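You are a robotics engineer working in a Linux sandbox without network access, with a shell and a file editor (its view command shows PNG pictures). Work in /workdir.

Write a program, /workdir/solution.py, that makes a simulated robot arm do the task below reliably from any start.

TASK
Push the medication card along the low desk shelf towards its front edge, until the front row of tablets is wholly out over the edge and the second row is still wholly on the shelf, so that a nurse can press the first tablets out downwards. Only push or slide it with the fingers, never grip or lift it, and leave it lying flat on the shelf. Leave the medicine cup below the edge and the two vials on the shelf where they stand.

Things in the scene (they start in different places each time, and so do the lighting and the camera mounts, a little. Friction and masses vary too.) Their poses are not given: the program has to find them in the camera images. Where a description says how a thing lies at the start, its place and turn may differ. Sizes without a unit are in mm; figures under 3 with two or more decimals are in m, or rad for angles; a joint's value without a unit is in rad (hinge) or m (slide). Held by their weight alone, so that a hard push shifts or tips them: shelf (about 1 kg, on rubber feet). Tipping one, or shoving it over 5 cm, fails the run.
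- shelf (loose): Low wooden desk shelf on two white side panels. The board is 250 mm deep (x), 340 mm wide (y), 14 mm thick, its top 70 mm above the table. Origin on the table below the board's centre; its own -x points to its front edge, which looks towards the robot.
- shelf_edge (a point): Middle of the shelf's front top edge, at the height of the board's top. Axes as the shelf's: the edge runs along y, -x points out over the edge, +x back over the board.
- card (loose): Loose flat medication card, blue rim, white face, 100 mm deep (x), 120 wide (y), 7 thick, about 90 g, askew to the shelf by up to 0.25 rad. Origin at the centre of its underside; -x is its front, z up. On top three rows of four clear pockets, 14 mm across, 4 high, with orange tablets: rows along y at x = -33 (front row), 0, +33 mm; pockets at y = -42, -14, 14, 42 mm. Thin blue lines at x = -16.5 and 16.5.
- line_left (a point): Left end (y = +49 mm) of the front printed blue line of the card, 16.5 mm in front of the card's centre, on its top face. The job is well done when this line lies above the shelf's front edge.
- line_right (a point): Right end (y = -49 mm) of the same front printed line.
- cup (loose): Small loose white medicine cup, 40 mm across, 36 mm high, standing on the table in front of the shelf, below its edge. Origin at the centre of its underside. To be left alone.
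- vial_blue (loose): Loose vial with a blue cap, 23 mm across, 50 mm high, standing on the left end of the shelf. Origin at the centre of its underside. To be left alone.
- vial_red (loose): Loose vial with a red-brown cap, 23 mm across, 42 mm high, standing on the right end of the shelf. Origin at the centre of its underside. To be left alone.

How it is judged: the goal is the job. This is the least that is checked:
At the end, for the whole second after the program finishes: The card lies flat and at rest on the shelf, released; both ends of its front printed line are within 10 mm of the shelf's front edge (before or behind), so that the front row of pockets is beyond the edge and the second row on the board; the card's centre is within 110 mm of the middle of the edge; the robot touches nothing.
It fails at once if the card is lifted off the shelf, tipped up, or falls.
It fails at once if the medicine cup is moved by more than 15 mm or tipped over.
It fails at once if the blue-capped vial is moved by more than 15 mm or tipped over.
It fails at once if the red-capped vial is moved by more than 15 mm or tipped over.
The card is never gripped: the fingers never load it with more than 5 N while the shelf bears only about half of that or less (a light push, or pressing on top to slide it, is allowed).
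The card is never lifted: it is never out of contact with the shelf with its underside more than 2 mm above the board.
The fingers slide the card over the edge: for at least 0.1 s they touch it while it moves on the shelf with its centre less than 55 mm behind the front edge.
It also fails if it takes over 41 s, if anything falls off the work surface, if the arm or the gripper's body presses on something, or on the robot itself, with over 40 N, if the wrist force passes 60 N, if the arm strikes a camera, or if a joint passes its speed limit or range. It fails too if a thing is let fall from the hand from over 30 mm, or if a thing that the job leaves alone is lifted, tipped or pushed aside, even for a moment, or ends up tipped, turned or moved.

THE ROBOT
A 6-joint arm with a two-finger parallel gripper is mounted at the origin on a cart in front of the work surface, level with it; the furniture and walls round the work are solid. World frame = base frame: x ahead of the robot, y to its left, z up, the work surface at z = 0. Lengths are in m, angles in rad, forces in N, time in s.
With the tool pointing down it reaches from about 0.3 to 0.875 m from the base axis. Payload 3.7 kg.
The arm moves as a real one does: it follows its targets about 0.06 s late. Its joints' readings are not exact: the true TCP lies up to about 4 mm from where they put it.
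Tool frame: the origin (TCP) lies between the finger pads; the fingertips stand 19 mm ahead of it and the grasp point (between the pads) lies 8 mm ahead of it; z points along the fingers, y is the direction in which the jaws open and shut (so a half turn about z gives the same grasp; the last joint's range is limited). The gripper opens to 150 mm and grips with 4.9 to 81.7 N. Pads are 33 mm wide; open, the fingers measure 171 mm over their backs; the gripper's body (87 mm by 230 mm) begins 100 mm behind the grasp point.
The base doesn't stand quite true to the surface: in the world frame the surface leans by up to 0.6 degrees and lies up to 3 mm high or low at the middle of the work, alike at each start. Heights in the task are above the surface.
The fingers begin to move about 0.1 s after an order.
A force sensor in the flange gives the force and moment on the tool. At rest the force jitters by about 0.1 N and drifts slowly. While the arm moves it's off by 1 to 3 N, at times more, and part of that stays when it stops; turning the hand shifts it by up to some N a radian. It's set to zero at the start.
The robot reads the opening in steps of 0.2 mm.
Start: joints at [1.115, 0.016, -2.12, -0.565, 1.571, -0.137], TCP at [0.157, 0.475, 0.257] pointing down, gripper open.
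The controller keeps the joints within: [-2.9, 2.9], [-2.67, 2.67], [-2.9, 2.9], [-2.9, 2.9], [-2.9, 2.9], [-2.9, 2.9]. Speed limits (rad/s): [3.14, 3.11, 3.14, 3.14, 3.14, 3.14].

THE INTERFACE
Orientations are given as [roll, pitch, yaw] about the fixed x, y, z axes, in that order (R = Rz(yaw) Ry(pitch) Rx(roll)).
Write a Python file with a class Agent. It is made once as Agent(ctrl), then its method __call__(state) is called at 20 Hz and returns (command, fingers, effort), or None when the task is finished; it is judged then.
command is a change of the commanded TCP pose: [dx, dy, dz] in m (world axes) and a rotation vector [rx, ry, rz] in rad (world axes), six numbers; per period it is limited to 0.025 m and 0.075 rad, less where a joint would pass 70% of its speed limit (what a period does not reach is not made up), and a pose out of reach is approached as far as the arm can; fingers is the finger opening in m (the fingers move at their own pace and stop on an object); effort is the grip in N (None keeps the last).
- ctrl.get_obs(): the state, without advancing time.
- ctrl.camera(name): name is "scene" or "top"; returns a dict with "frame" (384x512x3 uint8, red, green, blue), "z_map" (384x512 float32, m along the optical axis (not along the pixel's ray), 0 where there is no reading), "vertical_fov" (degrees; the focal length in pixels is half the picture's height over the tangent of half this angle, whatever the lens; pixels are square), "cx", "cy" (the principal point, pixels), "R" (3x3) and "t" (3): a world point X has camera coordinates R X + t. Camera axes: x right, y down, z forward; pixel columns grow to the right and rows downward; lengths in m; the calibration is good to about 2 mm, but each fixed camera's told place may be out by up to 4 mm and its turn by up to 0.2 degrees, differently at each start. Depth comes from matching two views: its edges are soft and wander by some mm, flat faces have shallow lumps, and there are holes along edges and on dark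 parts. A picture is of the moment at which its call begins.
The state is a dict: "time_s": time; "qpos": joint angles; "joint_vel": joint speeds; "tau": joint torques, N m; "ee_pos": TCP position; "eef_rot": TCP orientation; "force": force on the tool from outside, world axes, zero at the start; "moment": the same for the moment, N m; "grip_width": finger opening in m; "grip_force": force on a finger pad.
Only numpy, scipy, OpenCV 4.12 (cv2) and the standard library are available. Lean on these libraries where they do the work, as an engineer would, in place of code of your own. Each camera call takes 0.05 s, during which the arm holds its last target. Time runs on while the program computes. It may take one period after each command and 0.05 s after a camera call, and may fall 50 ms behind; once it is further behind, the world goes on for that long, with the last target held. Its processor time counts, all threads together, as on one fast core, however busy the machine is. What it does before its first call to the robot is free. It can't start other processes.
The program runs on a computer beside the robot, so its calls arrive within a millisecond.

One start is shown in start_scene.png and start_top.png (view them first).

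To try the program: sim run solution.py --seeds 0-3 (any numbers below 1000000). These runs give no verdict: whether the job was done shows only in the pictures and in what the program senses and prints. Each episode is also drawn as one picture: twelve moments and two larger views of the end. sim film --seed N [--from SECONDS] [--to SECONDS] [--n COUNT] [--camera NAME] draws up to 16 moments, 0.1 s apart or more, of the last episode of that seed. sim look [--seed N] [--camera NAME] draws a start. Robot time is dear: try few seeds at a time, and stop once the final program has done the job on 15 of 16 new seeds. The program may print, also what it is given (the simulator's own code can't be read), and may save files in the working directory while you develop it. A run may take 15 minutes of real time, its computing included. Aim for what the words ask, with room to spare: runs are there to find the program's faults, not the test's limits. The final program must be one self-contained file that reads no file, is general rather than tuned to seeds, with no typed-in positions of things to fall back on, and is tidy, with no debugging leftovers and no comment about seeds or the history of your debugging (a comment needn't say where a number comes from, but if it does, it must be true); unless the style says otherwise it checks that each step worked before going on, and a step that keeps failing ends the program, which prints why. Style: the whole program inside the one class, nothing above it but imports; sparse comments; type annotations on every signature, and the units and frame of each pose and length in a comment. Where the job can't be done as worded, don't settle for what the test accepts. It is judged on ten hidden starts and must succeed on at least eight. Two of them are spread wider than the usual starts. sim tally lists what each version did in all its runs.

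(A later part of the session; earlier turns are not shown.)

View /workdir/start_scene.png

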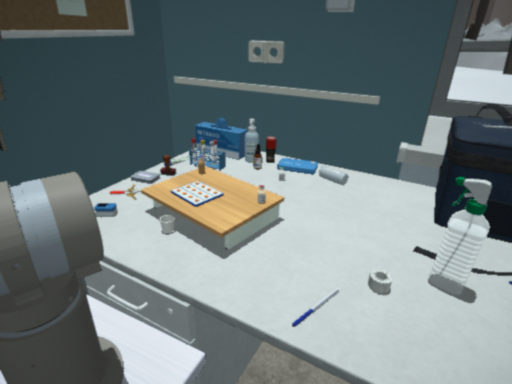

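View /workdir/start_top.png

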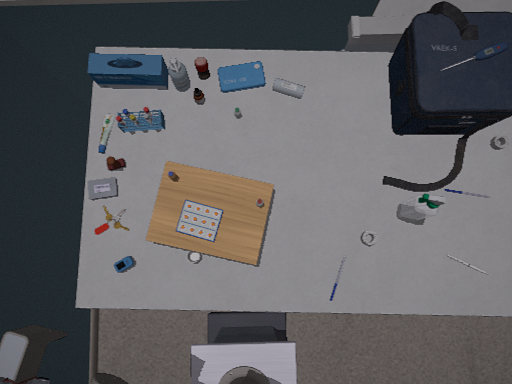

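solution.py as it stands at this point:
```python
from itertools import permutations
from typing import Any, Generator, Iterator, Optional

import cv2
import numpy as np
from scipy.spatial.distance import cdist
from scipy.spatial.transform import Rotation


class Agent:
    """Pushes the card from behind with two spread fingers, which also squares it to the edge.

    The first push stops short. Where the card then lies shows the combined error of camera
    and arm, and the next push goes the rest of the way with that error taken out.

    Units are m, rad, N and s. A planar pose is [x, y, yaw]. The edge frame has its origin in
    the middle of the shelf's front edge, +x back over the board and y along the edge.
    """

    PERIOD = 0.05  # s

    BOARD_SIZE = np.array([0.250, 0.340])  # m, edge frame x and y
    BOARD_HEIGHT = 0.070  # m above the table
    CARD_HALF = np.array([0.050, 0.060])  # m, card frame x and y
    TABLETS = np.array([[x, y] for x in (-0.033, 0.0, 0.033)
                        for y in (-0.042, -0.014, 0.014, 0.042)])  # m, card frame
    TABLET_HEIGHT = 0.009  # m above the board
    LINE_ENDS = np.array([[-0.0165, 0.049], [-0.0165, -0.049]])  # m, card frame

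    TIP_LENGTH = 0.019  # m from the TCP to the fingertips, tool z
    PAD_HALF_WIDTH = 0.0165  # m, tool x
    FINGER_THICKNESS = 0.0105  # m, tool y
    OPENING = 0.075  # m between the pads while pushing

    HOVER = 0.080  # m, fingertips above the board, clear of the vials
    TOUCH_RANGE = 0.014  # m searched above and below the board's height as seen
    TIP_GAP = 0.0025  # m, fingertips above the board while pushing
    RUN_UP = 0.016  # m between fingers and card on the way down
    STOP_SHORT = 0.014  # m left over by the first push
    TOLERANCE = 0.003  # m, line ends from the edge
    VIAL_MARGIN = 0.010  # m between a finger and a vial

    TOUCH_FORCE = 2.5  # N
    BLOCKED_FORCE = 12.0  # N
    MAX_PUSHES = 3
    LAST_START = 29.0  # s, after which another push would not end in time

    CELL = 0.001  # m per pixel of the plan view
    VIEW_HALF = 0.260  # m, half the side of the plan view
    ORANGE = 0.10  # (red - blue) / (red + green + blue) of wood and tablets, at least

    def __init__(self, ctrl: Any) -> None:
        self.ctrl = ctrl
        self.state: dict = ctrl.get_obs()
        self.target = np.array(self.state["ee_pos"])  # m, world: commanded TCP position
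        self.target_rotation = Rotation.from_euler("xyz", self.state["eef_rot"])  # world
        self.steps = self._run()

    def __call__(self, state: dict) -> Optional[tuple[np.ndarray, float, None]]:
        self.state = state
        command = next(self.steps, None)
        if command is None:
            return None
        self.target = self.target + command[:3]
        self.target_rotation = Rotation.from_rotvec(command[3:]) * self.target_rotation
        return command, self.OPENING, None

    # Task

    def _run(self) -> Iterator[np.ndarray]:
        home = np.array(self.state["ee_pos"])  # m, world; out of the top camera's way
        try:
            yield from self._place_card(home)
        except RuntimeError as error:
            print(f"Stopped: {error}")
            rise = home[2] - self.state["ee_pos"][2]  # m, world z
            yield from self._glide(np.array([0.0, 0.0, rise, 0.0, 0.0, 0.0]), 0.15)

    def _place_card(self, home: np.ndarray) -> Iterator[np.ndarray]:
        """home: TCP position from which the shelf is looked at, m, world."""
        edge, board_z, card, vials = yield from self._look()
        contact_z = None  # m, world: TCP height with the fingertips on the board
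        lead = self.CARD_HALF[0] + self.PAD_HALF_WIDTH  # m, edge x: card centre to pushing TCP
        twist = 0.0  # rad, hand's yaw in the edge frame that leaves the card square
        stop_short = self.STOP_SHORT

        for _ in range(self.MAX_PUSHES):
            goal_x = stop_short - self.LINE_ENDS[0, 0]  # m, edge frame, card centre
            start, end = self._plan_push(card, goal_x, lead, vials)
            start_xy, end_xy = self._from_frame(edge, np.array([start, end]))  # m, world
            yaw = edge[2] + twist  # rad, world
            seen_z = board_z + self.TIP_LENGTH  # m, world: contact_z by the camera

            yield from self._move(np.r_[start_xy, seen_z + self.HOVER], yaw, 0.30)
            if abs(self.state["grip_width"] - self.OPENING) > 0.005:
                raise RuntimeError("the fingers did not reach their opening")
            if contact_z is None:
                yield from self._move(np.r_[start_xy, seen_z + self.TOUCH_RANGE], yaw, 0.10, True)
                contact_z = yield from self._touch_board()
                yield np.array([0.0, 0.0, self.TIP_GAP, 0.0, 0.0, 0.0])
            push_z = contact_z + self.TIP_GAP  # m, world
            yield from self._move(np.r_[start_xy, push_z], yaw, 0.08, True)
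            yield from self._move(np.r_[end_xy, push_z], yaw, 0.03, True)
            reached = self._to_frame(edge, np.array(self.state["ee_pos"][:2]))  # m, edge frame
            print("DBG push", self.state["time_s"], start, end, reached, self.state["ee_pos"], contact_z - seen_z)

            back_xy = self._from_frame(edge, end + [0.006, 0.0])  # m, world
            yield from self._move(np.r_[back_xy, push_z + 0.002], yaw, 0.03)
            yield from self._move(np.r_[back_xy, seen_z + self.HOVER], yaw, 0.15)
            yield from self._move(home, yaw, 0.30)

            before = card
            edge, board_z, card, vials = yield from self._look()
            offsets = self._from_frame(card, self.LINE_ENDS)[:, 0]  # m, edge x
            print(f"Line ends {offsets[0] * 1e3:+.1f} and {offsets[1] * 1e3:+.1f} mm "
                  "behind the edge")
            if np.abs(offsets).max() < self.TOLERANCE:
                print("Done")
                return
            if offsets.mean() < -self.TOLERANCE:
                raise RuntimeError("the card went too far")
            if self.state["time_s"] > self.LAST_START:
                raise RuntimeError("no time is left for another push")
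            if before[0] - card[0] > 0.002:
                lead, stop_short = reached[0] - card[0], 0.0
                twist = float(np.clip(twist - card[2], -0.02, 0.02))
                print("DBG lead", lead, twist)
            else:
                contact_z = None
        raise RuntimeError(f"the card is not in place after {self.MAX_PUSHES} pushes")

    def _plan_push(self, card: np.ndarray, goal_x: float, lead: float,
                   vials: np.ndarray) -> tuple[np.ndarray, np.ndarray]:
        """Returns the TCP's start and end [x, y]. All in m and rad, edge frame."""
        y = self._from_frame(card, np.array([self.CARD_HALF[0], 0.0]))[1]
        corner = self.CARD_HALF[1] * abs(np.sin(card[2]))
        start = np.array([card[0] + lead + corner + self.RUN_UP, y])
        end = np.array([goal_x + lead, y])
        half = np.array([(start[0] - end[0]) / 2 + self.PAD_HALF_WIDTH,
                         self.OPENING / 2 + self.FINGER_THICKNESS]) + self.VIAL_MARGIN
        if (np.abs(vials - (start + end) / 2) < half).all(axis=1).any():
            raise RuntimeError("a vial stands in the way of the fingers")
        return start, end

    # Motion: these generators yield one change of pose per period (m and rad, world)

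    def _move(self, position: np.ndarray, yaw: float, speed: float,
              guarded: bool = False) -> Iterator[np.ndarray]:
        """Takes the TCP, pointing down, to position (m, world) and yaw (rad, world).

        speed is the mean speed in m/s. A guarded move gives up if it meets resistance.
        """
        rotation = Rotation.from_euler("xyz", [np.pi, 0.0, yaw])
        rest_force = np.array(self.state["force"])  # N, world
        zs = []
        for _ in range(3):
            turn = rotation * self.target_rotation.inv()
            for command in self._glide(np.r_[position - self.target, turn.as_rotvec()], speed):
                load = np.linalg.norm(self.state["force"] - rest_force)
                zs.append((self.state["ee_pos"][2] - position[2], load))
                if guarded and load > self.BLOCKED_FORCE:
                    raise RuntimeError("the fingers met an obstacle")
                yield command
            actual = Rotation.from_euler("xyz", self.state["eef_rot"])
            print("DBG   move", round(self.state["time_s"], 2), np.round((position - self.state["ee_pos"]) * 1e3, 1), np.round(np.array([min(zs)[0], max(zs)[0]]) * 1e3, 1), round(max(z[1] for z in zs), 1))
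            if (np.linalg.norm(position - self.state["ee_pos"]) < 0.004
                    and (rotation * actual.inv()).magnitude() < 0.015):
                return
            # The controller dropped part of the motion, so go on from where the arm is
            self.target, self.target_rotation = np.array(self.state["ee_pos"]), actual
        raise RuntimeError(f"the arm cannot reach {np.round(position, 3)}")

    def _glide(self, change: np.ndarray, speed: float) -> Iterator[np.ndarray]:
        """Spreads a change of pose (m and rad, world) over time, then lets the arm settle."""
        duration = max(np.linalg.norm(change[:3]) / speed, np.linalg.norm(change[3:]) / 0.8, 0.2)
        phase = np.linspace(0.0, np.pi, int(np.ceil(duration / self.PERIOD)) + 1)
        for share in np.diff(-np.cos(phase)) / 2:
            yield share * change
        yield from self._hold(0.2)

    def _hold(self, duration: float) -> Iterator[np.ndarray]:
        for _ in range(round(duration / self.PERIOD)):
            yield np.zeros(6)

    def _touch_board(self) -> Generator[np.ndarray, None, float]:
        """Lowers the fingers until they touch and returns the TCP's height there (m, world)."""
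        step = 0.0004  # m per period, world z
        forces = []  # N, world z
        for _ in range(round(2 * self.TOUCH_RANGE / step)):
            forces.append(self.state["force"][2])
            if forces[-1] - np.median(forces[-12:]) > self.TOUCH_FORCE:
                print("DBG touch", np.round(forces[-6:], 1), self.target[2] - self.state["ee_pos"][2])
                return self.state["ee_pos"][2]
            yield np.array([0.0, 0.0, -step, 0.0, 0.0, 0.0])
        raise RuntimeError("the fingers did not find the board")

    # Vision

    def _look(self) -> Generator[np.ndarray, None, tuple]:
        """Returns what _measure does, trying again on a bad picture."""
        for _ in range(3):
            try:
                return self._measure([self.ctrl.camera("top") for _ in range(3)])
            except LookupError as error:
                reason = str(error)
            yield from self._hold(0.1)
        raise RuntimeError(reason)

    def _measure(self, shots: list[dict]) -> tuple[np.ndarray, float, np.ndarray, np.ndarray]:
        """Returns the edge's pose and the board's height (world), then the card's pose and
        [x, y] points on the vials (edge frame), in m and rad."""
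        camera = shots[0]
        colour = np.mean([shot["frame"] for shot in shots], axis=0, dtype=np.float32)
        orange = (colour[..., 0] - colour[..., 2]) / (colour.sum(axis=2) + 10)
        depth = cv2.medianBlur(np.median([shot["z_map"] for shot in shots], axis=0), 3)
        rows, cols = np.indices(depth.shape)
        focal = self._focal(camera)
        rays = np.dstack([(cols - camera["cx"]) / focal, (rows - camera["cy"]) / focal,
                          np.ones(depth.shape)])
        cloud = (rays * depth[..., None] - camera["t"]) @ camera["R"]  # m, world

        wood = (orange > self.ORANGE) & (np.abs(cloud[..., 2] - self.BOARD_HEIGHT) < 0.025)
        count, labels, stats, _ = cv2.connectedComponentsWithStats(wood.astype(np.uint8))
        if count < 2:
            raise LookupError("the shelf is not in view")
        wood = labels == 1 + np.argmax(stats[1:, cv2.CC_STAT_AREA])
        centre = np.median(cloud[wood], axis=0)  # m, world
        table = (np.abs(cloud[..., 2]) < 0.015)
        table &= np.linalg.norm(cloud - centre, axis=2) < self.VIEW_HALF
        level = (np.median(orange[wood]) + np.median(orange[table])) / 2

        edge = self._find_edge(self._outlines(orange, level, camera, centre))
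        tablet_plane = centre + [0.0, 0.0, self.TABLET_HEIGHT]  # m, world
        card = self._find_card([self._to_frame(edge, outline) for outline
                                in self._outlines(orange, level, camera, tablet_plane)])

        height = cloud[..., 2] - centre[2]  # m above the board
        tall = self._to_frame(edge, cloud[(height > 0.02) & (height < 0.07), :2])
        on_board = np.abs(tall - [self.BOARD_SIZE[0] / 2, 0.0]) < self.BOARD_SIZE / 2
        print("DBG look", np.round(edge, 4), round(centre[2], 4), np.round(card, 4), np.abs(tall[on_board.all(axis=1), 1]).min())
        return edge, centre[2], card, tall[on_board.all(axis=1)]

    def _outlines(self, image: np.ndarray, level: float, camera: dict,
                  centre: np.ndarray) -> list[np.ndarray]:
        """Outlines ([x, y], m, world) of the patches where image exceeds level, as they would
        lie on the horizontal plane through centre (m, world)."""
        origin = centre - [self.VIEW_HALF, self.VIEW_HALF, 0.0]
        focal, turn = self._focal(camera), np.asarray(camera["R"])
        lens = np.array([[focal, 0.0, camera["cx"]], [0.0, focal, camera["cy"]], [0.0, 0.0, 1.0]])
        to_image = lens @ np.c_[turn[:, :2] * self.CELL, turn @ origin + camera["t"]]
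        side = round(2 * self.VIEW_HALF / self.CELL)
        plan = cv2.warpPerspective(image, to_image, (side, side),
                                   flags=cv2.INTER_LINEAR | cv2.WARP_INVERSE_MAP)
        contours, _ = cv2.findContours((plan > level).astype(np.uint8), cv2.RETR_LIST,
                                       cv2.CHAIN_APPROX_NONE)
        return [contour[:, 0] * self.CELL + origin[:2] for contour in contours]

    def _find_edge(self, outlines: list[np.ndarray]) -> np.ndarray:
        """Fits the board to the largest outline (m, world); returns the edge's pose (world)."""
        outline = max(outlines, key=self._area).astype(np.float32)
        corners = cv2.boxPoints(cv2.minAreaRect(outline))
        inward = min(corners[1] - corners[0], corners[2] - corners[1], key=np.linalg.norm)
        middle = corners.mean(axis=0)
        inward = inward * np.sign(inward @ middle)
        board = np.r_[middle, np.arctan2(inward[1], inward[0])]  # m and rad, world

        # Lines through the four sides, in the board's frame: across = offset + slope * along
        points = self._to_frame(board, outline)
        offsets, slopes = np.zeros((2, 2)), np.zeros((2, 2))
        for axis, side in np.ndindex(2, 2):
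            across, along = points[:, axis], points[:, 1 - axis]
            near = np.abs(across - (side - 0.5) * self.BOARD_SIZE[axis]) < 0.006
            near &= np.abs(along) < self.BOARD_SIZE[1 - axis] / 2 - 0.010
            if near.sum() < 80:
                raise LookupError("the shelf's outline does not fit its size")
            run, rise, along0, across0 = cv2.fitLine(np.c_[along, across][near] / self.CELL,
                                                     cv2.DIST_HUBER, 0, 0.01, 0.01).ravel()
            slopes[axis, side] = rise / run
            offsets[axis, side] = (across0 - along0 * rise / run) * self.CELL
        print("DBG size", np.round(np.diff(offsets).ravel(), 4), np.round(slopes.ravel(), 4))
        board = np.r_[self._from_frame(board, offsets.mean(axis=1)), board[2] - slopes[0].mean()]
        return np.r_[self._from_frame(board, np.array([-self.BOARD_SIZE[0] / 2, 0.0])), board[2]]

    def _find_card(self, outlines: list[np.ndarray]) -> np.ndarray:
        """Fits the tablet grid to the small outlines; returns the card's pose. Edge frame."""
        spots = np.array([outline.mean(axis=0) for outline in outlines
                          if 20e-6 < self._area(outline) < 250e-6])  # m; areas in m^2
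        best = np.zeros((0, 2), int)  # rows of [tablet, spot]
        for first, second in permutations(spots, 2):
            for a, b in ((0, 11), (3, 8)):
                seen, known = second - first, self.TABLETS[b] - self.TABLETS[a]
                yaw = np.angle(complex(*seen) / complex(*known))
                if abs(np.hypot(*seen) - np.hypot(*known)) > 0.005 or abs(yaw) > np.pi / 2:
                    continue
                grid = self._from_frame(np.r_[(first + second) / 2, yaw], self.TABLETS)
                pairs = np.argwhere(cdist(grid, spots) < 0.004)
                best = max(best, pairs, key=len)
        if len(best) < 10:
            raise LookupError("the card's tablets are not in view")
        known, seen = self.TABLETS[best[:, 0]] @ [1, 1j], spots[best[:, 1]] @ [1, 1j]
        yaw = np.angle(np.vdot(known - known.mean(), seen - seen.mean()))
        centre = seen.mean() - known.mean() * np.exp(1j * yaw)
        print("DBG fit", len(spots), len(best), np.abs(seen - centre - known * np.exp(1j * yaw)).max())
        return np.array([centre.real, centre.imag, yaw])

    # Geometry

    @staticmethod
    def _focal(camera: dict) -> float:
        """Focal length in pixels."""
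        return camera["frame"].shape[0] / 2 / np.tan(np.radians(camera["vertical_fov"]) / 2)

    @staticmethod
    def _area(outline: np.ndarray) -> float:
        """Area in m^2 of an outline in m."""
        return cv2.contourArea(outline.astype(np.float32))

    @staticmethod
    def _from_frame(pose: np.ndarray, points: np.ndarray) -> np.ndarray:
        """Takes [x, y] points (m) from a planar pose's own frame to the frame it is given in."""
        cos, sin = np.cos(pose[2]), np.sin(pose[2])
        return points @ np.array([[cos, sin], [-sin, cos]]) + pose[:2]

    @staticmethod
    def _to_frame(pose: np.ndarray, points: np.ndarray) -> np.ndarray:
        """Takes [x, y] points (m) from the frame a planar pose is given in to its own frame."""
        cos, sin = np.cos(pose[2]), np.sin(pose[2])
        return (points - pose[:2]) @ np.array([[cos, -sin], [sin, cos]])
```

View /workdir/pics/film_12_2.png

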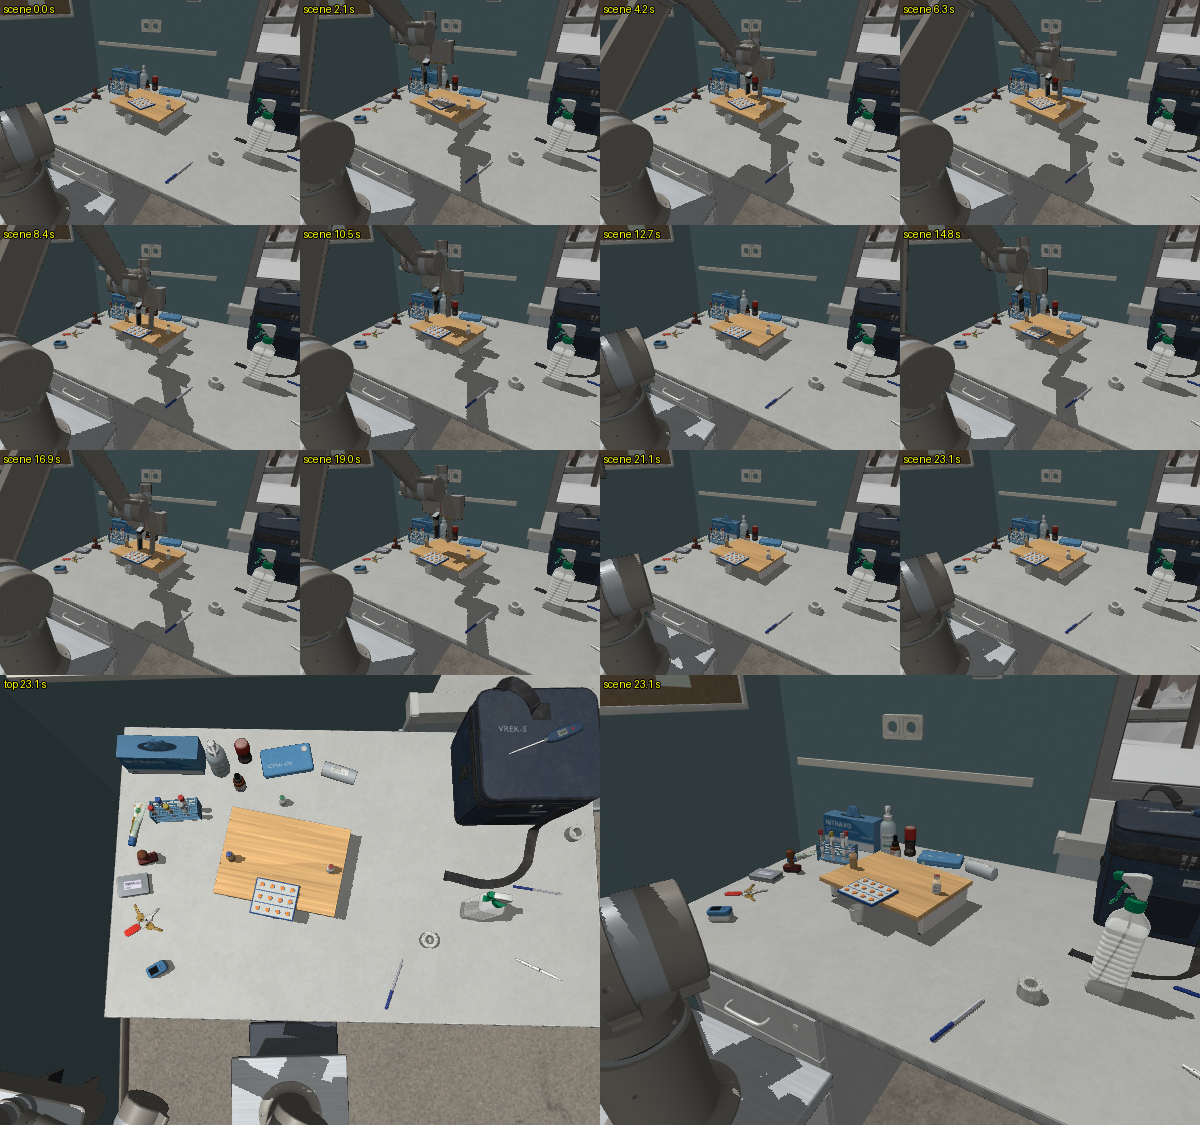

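```bash
cd /workdir; python - <<'E'
import re
s=open('solution.py').read()
s=''.join(l for l in s.splitlines(True) if 'DBG' not in l and 'zs = []' not in l and 'zs.append' not in l)
def rep(a,b):
    global s
    assert a in s,a
    s=s.replace(a,b)
rep('''        twist = 0.0  # rad, hand's yaw in the edge frame that leaves the card square
''','')
rep("edge[2] + twist","edge[2]")
rep('''                twist = float(np.clip(twist - card[2], -0.02, 0.02))
''','')
rep('''                yield np.array([0.0, 0.0, self.TIP_GAP, 0.0, 0.0, 0.0])
''','')
rep('''                return self.state["ee_pos"][2]
''','''                height = self.state["ee_pos"][2]  # m, world
                yield np.array([0.0, 0.0, height + self.TIP_GAP - self.target[2], 0.0, 0.0, 0.0])
                yield from self._hold(0.3)
                return height
''')
rep("step = 0.0004","step = 0.0003")
rep("TOUCH_RANGE = 0.014","TOUCH_RANGE = 0.016")
rep("stop_short = self.STOP_SHORT\n","stop_short = self.STOP_SHORT  # m, edge x\n")
rep('''            else:
                contact_z = None
''','''            else:
                contact_z = None  # the fingers passed over the card: feel for the board again
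''')
rep("            before = card\n","            before = card  # m and rad, edge frame\n")
rep('''        return edge, centre[2]''','''        return edge, centre[2]''')
rep("table = (np.abs(cloud[..., 2]) < 0.015)","table = np.abs(cloud[..., 2]) < 0.015")
rep('''returns the card's pose. Edge frame."""''','''returns the card's pose (m and rad).

        Outlines (m) and pose are in the edge frame.
        """''')
rep("    def _hold(self, duration: float) -> Iterator[np.ndarray]:\n","    def _hold(self, duration: float) -> Iterator[np.ndarray]:\n        \"\"\"Keeps the target for duration (s).\"\"\"\n")
rep("        outline = max(outlines, key=self._area)","        if not outlines:\n            raise LookupError(\"the shelf has no outline\")\n        outline = max(outlines, key=self._area)")
rep("origin = centre - [self.VIEW_HALF, self.VIEW_HALF, 0.0]","origin = centre - [self.VIEW_HALF, self.VIEW_HALF, 0.0]  # m, world")
rep("cloud[(height > 0.02) & (height < 0.07), :2])","cloud[(height > 0.022) & (height < 0.07), :2])  # m, edge frame")
open('solution.py','w').write(s)
E
sed -n 45,185p solution.py; awk 'length>100' solution.py; sim run solution.py --seeds 100-103
```

```text
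    MAX_PUSHES = 3
    LAST_START = 29.0  # s, after which another push would not end in time

    CELL = 0.001  # m per pixel of the plan view
    VIEW_HALF = 0.260  # m, half the side of the plan view
    ORANGE = 0.10  # (red - blue) / (red + green + blue) of wood and tablets, at least

    def __init__(self, ctrl: Any) -> None:
        self.ctrl = ctrl
        self.state: dict = ctrl.get_obs()
        self.target = np.array(self.state["ee_pos"])  # m, world: commanded TCP position
        self.target_rotation = Rotation.from_euler("xyz", self.state["eef_rot"])  # world
        self.steps = self._run()

    def __call__(self, state: dict) -> Optional[tuple[np.ndarray, float, None]]:
        self.state = state
        command = next(self.steps, None)
        if command is None:
            return None
        self.target = self.target + command[:3]
        self.target_rotation = Rotation.from_rotvec(command[3:]) * self.target_rotation
        return command, self.OPENING, None

    # Task

    def _run(self) -> Iterator[np.ndarray]:
        home = np.array(self.state["ee_pos"])  # m, world; out of the top camera's way
        try:
            yield from self._place_card(home)
        except RuntimeError as error:
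            print(f"Stopped: {error}")
            rise = home[2] - self.state["ee_pos"][2]  # m, world z
            yield from self._glide(np.array([0.0, 0.0, rise, 0.0, 0.0, 0.0]), 0.15)

    def _place_card(self, home: np.ndarray) -> Iterator[np.ndarray]:
        """home: TCP position from which the shelf is looked at, m, world."""
        edge, board_z, card, vials = yield from self._look()
        contact_z = None  # m, world: TCP height with the fingertips on the board
        lead = self.CARD_HALF[0] + self.PAD_HALF_WIDTH  # m, edge x: card centre to pushing TCP
        stop_short = self.STOP_SHORT  # m, edge x

        for _ in range(self.MAX_PUSHES):
            goal_x = stop_short - self.LINE_ENDS[0, 0]  # m, edge frame, card centre
            start, end = self._plan_push(card, goal_x, lead, vials)
            start_xy, end_xy = self._from_frame(edge, np.array([start, end]))  # m, world
            yaw = edge[2]  # rad, world
            seen_z = board_z + self.TIP_LENGTH  # m, world: contact_z by the camera

            yield from self._move(np.r_[start_xy, seen_z + self.HOVER], yaw, 0.30)
            if abs(self.state["grip_width"] - self.OPENING) > 0.005:
                raise RuntimeError("the fingers did not reach their opening")
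            if contact_z is None:
                yield from self._move(np.r_[start_xy, seen_z + self.TOUCH_RANGE], yaw, 0.10, True)
                contact_z = yield from self._touch_board()
            push_z = contact_z + self.TIP_GAP  # m, world
            yield from self._move(np.r_[start_xy, push_z], yaw, 0.08, True)
            yield from self._move(np.r_[end_xy, push_z], yaw, 0.03, True)
            reached = self._to_frame(edge, np.array(self.state["ee_pos"][:2]))  # m, edge frame

            back_xy = self._from_frame(edge, end + [0.006, 0.0])  # m, world
            yield from self._move(np.r_[back_xy, push_z + 0.002], yaw, 0.03)
            yield from self._move(np.r_[back_xy, seen_z + self.HOVER], yaw, 0.15)
            yield from self._move(home, yaw, 0.30)

            before = card  # m and rad, edge frame
            edge, board_z, card, vials = yield from self._look()
            offsets = self._from_frame(card, self.LINE_ENDS)[:, 0]  # m, edge x
            print(f"Line ends {offsets[0] * 1e3:+.1f} and {offsets[1] * 1e3:+.1f} mm "
                  "behind the edge")
            if np.abs(offsets).max() < self.TOLERANCE:
                print("Done")
                return
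            if offsets.mean() < -self.TOLERANCE:
                raise RuntimeError("the card went too far")
            if self.state["time_s"] > self.LAST_START:
                raise RuntimeError("no time is left for another push")
            if before[0] - card[0] > 0.002:
                lead, stop_short = reached[0] - card[0], 0.0
            else:
                contact_z = None  # the fingers passed over the card: feel for the board again
        raise RuntimeError(f"the card is not in place after {self.MAX_PUSHES} pushes")

    def _plan_push(self, card: np.ndarray, goal_x: float, lead: float,
                   vials: np.ndarray) -> tuple[np.ndarray, np.ndarray]:
        """Returns the TCP's start and end [x, y]. All in m and rad, edge frame."""
        y = self._from_frame(card, np.array([self.CARD_HALF[0], 0.0]))[1]
        corner = self.CARD_HALF[1] * abs(np.sin(card[2]))
        start = np.array([card[0] + lead + corner + self.RUN_UP, y])
        end = np.array([goal_x + lead, y])
        half = np.array([(start[0] - end[0]) / 2 + self.PAD_HALF_WIDTH,
                         self.OPENING / 2 + self.FINGER_THICKNESS]) + self.VIAL_MARGIN
        if (np.abs(vials - (start + end) / 2) < half).all(axis=1).any():
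            raise RuntimeError("a vial stands in the way of the fingers")
        return start, end

    # Motion: these generators yield one change of pose per period (m and rad, world)

    def _move(self, position: np.ndarray, yaw: float, speed: float,
              guarded: bool = False) -> Iterator[np.ndarray]:
        """Takes the TCP, pointing down, to position (m, world) and yaw (rad, world).

        speed is the mean speed in m/s. A guarded move gives up if it meets resistance.
        """
        rotation = Rotation.from_euler("xyz", [np.pi, 0.0, yaw])
        rest_force = np.array(self.state["force"])  # N, world
        for _ in range(3):
            turn = rotation * self.target_rotation.inv()
            for command in self._glide(np.r_[position - self.target, turn.as_rotvec()], speed):
                load = np.linalg.norm(self.state["force"] - rest_force)
                if guarded and load > self.BLOCKED_FORCE:
                    raise RuntimeError("the fingers met an obstacle")
                yield command
            actual = Rotation.from_euler("xyz", self.state["eef_rot"])
            if (np.linalg.norm(position - self.state["ee_pos"]) < 0.004
                    and (rotation * actual.inv()).magnitude() < 0.015):
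                return
            # The controller dropped part of the motion, so go on from where the arm is
            self.target, self.target_rotation = np.array(self.state["ee_pos"]), actual
        raise RuntimeError(f"the arm cannot reach {np.round(position, 3)}")

    def _glide(self, change: np.ndarray, speed: float) -> Iterator[np.ndarray]:
        """Spreads a change of pose (m and rad, world) over time, then lets the arm settle."""
        duration = max(np.linalg.norm(change[:3]) / speed, np.linalg.norm(change[3:]) / 0.8, 0.2)
        phase = np.linspace(0.0, np.pi, int(np.ceil(duration / self.PERIOD)) + 1)
        for share in np.diff(-np.cos(phase)) / 2:
            yield share * change
        yield from self._hold(0.2)

    def _hold(self, duration: float) -> Iterator[np.ndarray]:
        """Keeps the target for duration (s)."""
        for _ in range(round(duration / self.PERIOD)):
            yield np.zeros(6)

    def _touch_board(self) -> Generator[np.ndarray, None, float]:
        """Lowers the fingers until they touch and returns the TCP's height there (m, world)."""
        step = 0.0003  # m per period, world z
        forces = []  # N, world z
        for _ in range(round(2 * self.TOUCH_RANGE / step)):
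            forces.append(self.state["force"][2])
            if forces[-1] - np.median(forces[-12:]) > self.TOUCH_FORCE:
                height = self.state["ee_pos"][2]  # m, world
seed 100: ran (23.05 s)
  peaks (forces smoothed over 0.04 s; joint_speed as a share of its limit): {'wrist_N': 4.63, 'joint_speed': 0.34}
  printed:
    Line ends +13.0 and +13.8 mm behind the edge
    Line ends -0.2 and +0.6 mm behind the edge
    Done
seed 101: ran (22.95 s)
  peaks (forces smoothed over 0.04 s; joint_speed as a share of its limit): {'wrist_N': 6.33, 'joint_speed': 0.3}
  printed:
    Line ends +15.0 and +15.8 mm behind the edge
    Line ends -0.1 and +0.4 mm behind the edge
    Done
seed 102: ran (24.3 s)
  peaks (forces smoothed over 0.04 s; joint_speed as a share of its limit): {'wrist_N': 7.55, 'joint_speed': 0.35}
  printed:
    Line ends +17.5 and +18.1 mm behind the edge
    Line ends -0.3 and +0.7 mm behind the edge
    Done
seed 103: ran (24.65 s)
  peaks (forces smoothed over 0.04 s; joint_speed as a share of its limit): {'wrist_N': 4.2, 'joint_speed': 0.34}
  printed:
    Line ends +16.7 and +17.5 mm behind the edge
    Line ends +0.1 and +0.5 mm behind the edge
    Done
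seed 100 drawn, picture: /workdir/pics/film_16_100.png
seed 101 drawn, picture: /workdir/pics/film_16_101.png
seed 102 drawn, picture: /workdir/pics/film_16_102.png
seed 103 drawn, picture: /workdir/pics/film_16_103.png
4 run
```

```bash
cd /workdir; sim run solution.py --seeds 104-115 | grep -v drawn; python - <<'E'
import cv2,glob,numpy as np
T=[];S=[]
for s in range(100,116):
    im=cv2.imread(glob.glob(f'pics/film_*_{s}.png')[-1])
    top=im[675:,:600]; f=top.astype(float); ch=(f[...,2]-f[...,0])/(f.sum(2)+10)
    N,L,St,C=cv2.connectedComponentsWithStats((ch>.13).astype(np.uint8)); c=C[1+np.argmax(St[1:,4])].astype(int)
    t=cv2.resize(top[c[1]-70:c[1]+100,c[0]-90:c[0]+90],None,fx=2.5,fy=2.5,interpolation=cv2.INTER_CUBIC)
    cv2.putText(t,str(s),(5,20),0,.7,(0,0,255),2);T.append(t)
    S.append(cv2.resize(im[675+140:675+330,600+190:600+440],None,fx=1.8,fy=1.8,interpolation=cv2.INTER_CUBIC))
for n,X in(('a',T),('b',S)): cv2.imwrite(n+'.png',np.vstack([np.hstack(X[i:i+4]) for i in range(0,16,4)]))
E
sim tally
```

View /workdir/a.png

View /workdir/b.png

```text
seed 104: ran (22.55 s)
  peaks (forces smoothed over 0.04 s; joint_speed as a share of its limit): {'wrist_N': 4.97, 'joint_speed': 0.33}
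  printed:
    Line ends +9.6 and +10.3 mm behind the edge
    Line ends -0.4 and +0.5 mm behind the edge
    Done
seed 105: ran (21.35 s)
  peaks (forces smoothed over 0.04 s; joint_speed as a share of its limit): {'wrist_N': 4.92, 'joint_speed': 0.32}
  printed:
    Line ends +17.0 and +17.7 mm behind the edge
    Line ends -0.8 and -0.2 mm behind the edge
    Done
seed 106: ran (26.2 s)
  peaks (forces smoothed over 0.04 s; joint_speed as a share of its limit): {'wrist_N': 4.08, 'joint_speed': 0.39}
  printed:
    Line ends +11.7 and +12.4 mm behind the edge
    Line ends -0.3 and +0.4 mm behind the edge
    Done
seed 107: ran (23.5 s)
  peaks (forces smoothed over 0.04 s; joint_speed as a share of its limit): {'wrist_N': 3.88, 'joint_speed': 0.35}
  printed:
    Line ends +15.4 and +15.9 mm behind the edge
    Line ends -0.1 and +0.4 mm behind the edge
    Done
seed 108: ran (23.0 s)
  peaks (forces smoothed over 0.04 s; joint_speed as a share of its limit): {'wrist_N': 5.55, 'joint_speed': 0.3}
  printed:
    Line ends +14.2 and +14.9 mm behind the edge
    Line ends -0.2 and +0.5 mm behind the edge
    Done
seed 109: ran (22.1 s)
  peaks (forces smoothed over 0.04 s; joint_speed as a share of its limit): {'wrist_N': 5.01, 'joint_speed': 0.3}
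  printed:
    Line ends +10.9 and +11.6 mm behind the edge
    Line ends -0.4 and +0.3 mm behind the edge
    Done
seed 110: ran (21.55 s, 0.05 s of it while the program computed)
  peaks (forces smoothed over 0.04 s; joint_speed as a share of its limit): {'wrist_N': 5.9, 'joint_speed': 0.31}
  printed:
    Line ends +6.7 and +7.4 mm behind the edge
    Line ends +0.0 and +0.6 mm behind the edge
    Done
seed 111: ran (24.75 s)
  peaks (forces smoothed over 0.04 s; joint_speed as a share of its limit): {'wrist_N': 4.29, 'joint_speed': 0.34}
  printed:
    Line ends +14.1 and +14.3 mm behind the edge
    Line ends -0.0 and +0.2 mm behind the edge
    Done
seed 112: ran (22.7 s)
  peaks (forces smoothed over 0.04 s; joint_speed as a share of its limit): {'wrist_N': 9.07, 'joint_speed': 0.33}
  printed:
    Line ends +12.5 and +13.0 mm behind the edge
    Line ends -0.2 and +0.4 mm behind the edge
    Done
seed 113: ran (22.1 s)
  peaks (forces smoothed over 0.04 s; joint_speed as a share of its limit): {'wrist_N': 5.97, 'joint_speed': 0.31}
  printed:
    Line ends +20.1 and +20.6 mm behind the edge
    Line ends +0.0 and +0.3 mm behind the edge
    Done
seed 114: ran (23.75 s)
  peaks (forces smoothed over 0.04 s; joint_speed as a share of its limit): {'wrist_N': 8.07, 'joint_speed': 0.38}
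  printed:
    Line ends +7.8 and +8.6 mm behind the edge
    Line ends +0.1 and +0.5 mm behind the edge
    Done
seed 115: ran (24.55 s)
  peaks (forces smoothed over 0.04 s; joint_speed as a share of its limit): {'wrist_N': 4.58, 'joint_speed': 0.32}
  printed:
    Line ends +12.4 and +12.7 mm behind the edge
    Line ends +0.3 and +0.5 mm behind the edge
    Done
12 run
version 1, cap.py: 8 runs, on seeds 0-7; peak wrist force 0 N, highest fall 0 mm, largest shift of a thing to be left alone 0 mm
version 2, solution.py: 1 runs, on seeds 0; peak wrist force 8 N, highest fall 0 mm, largest shift of a thing to be left alone 0 mm
version 3, solution.py: 3 runs, on seeds 0-2; peak wrist force 10 N, highest fall 0 mm, largest shift of a thing to be left alone 0 mm
version 4, solution.py as it stands: 16 runs, on seeds 100-115; peak wrist force 9 N, highest fall 0 mm, largest shift of a thing to be left alone 0 mm
```

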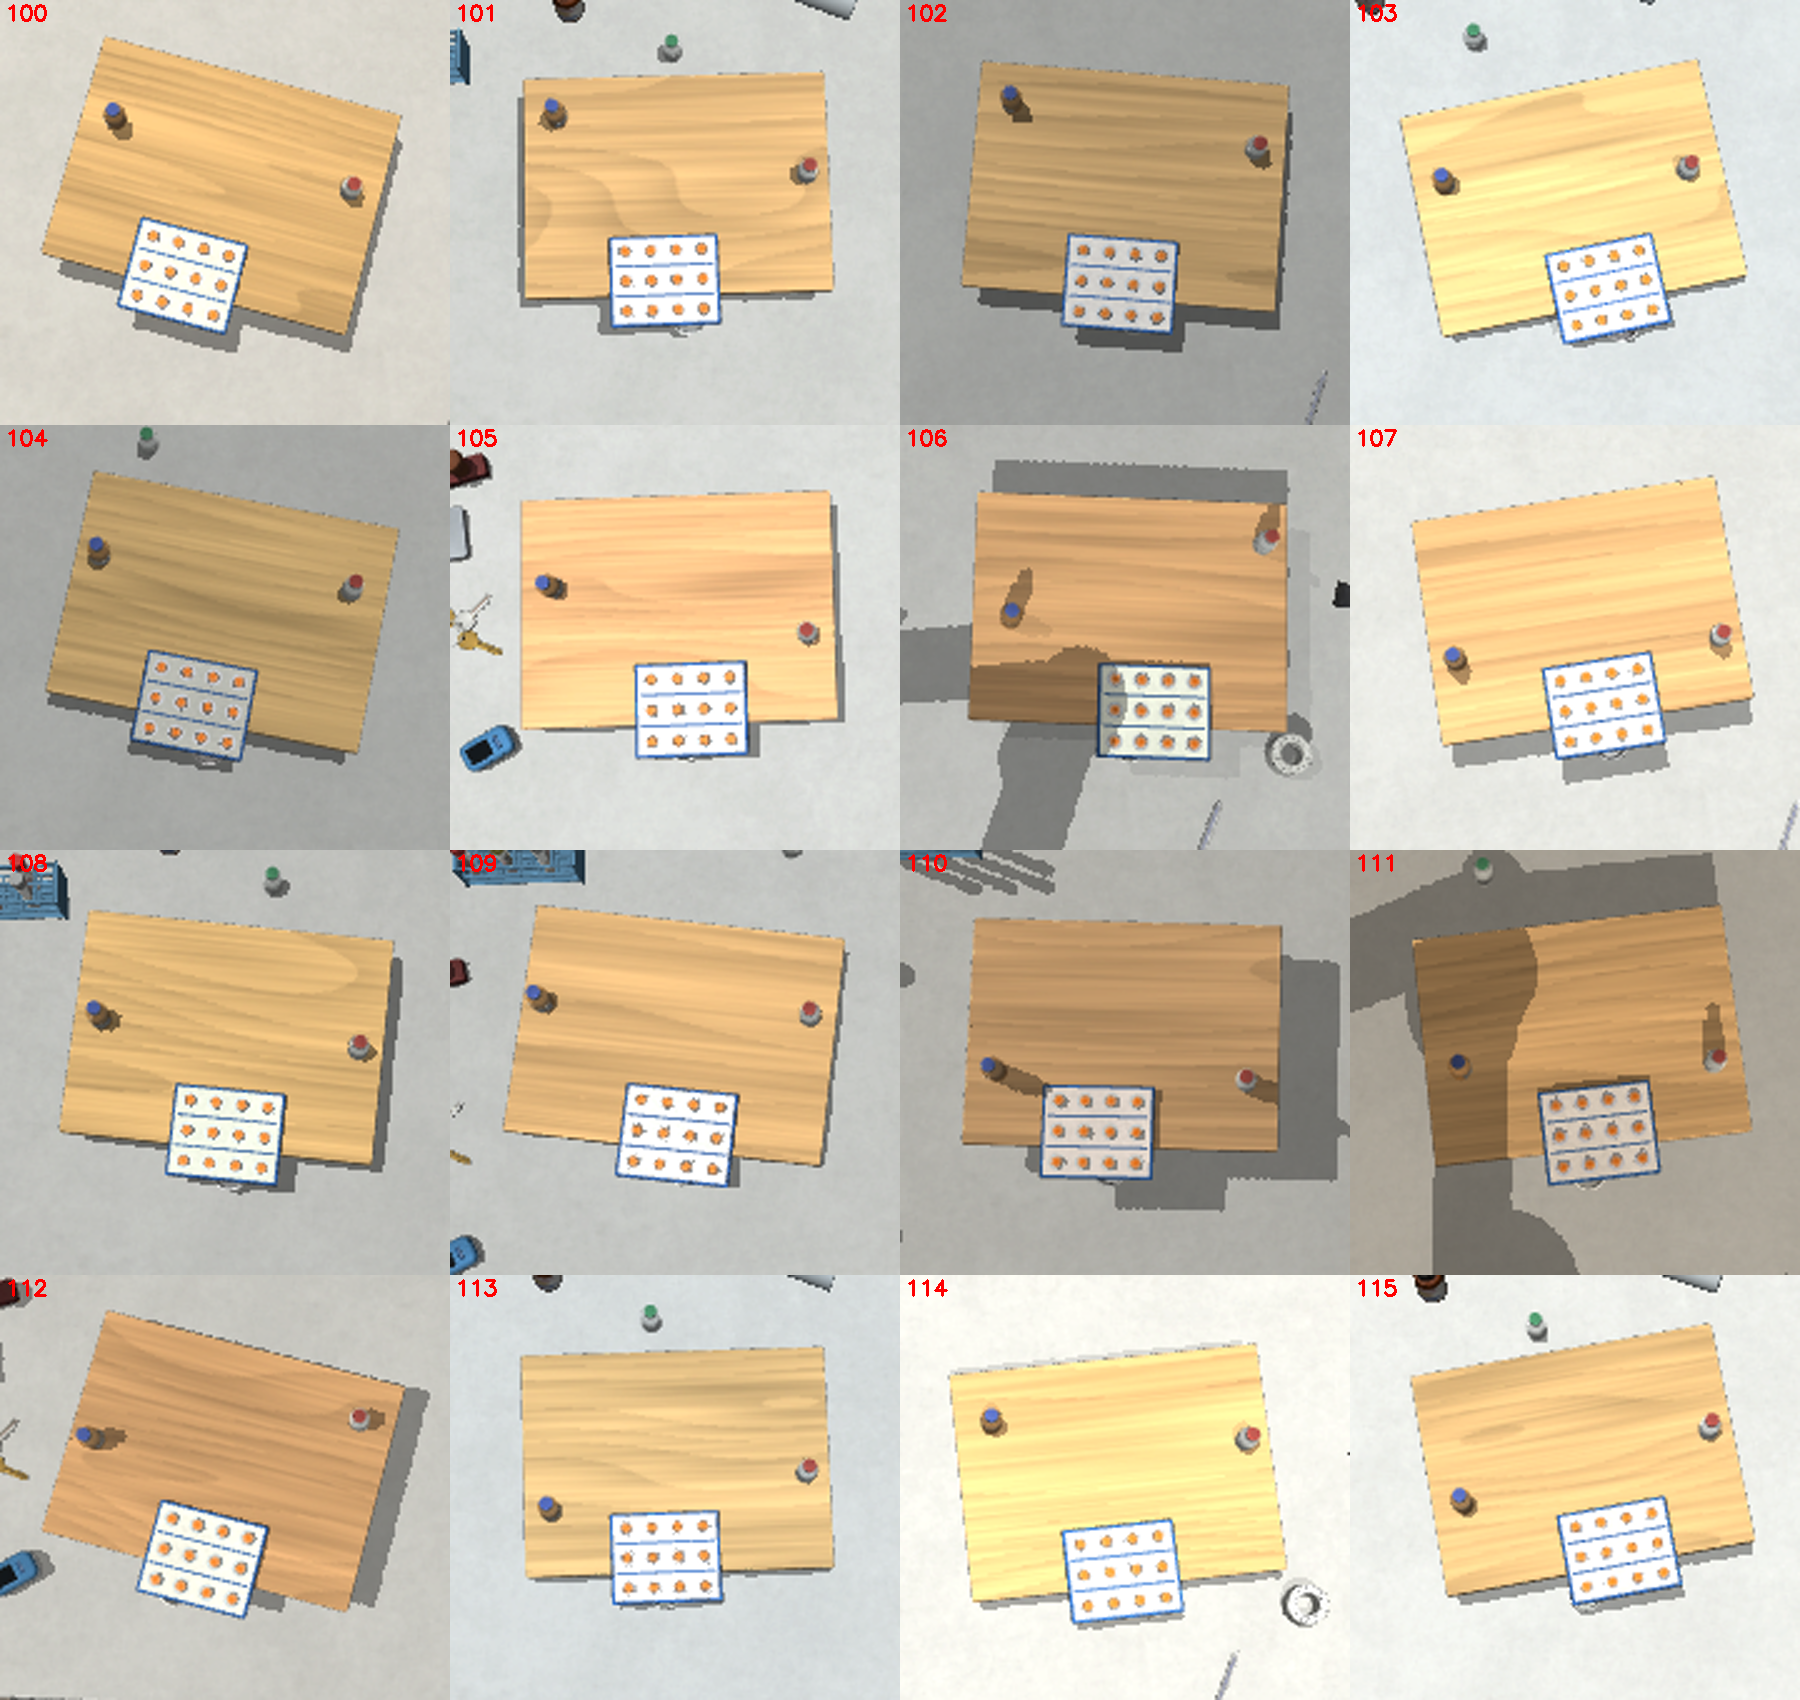

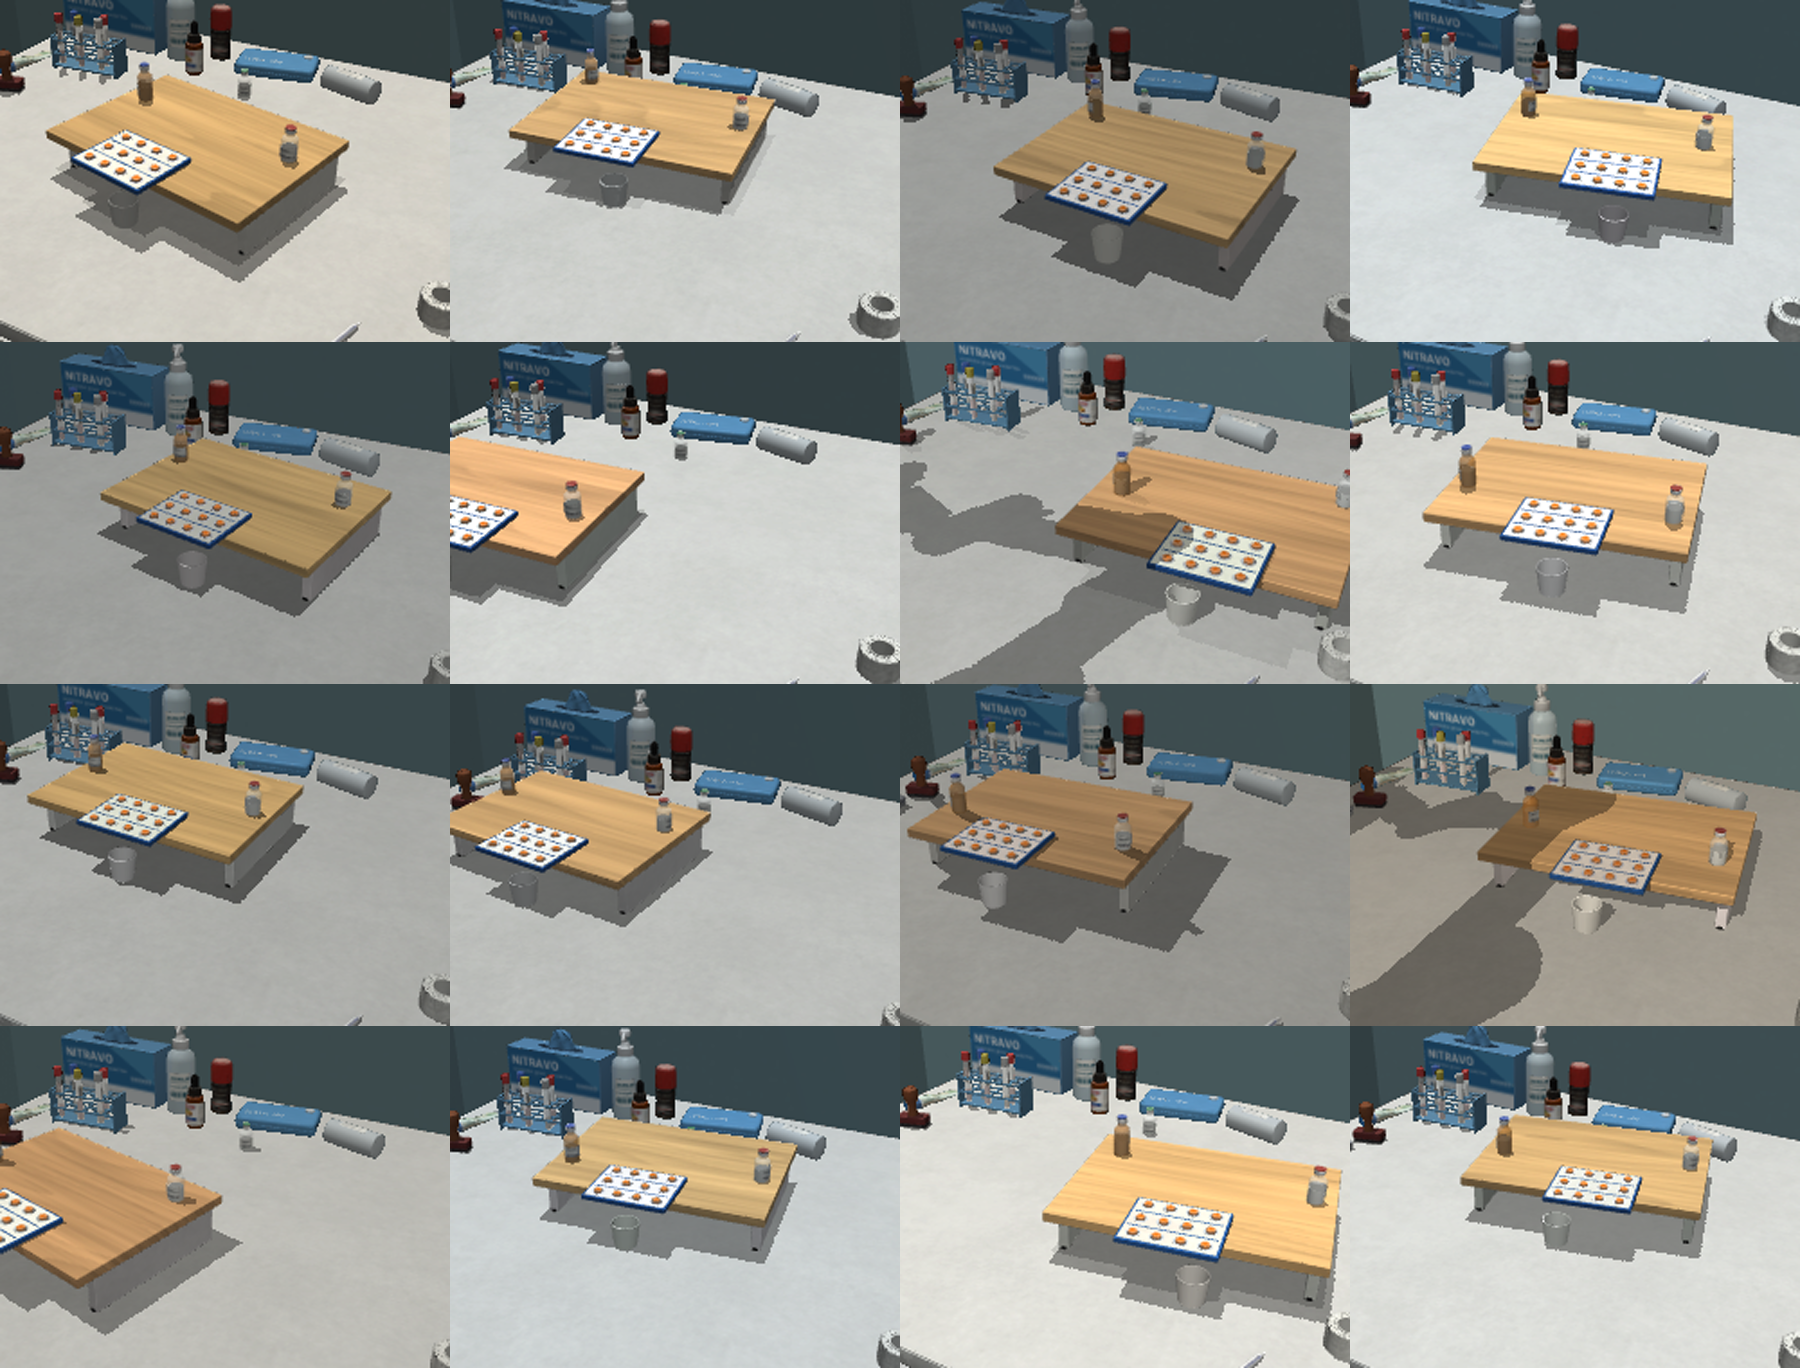

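```bash
cd /workdir; rm -rf data cap.py t.py v.py a.png b.png __pycache__; grep -n -i "dbg\|seed\|open(" solution.py; ls; sim tally | tail -1
```

```text
pics
solution.py
start_scene.png
start_top.png
version 4, solution.py as it stands: 16 runs, on seeds 100-115; peak wrist force 9 N, highest fall 0 mm, largest shift of a thing to be left alone 0 mm
```

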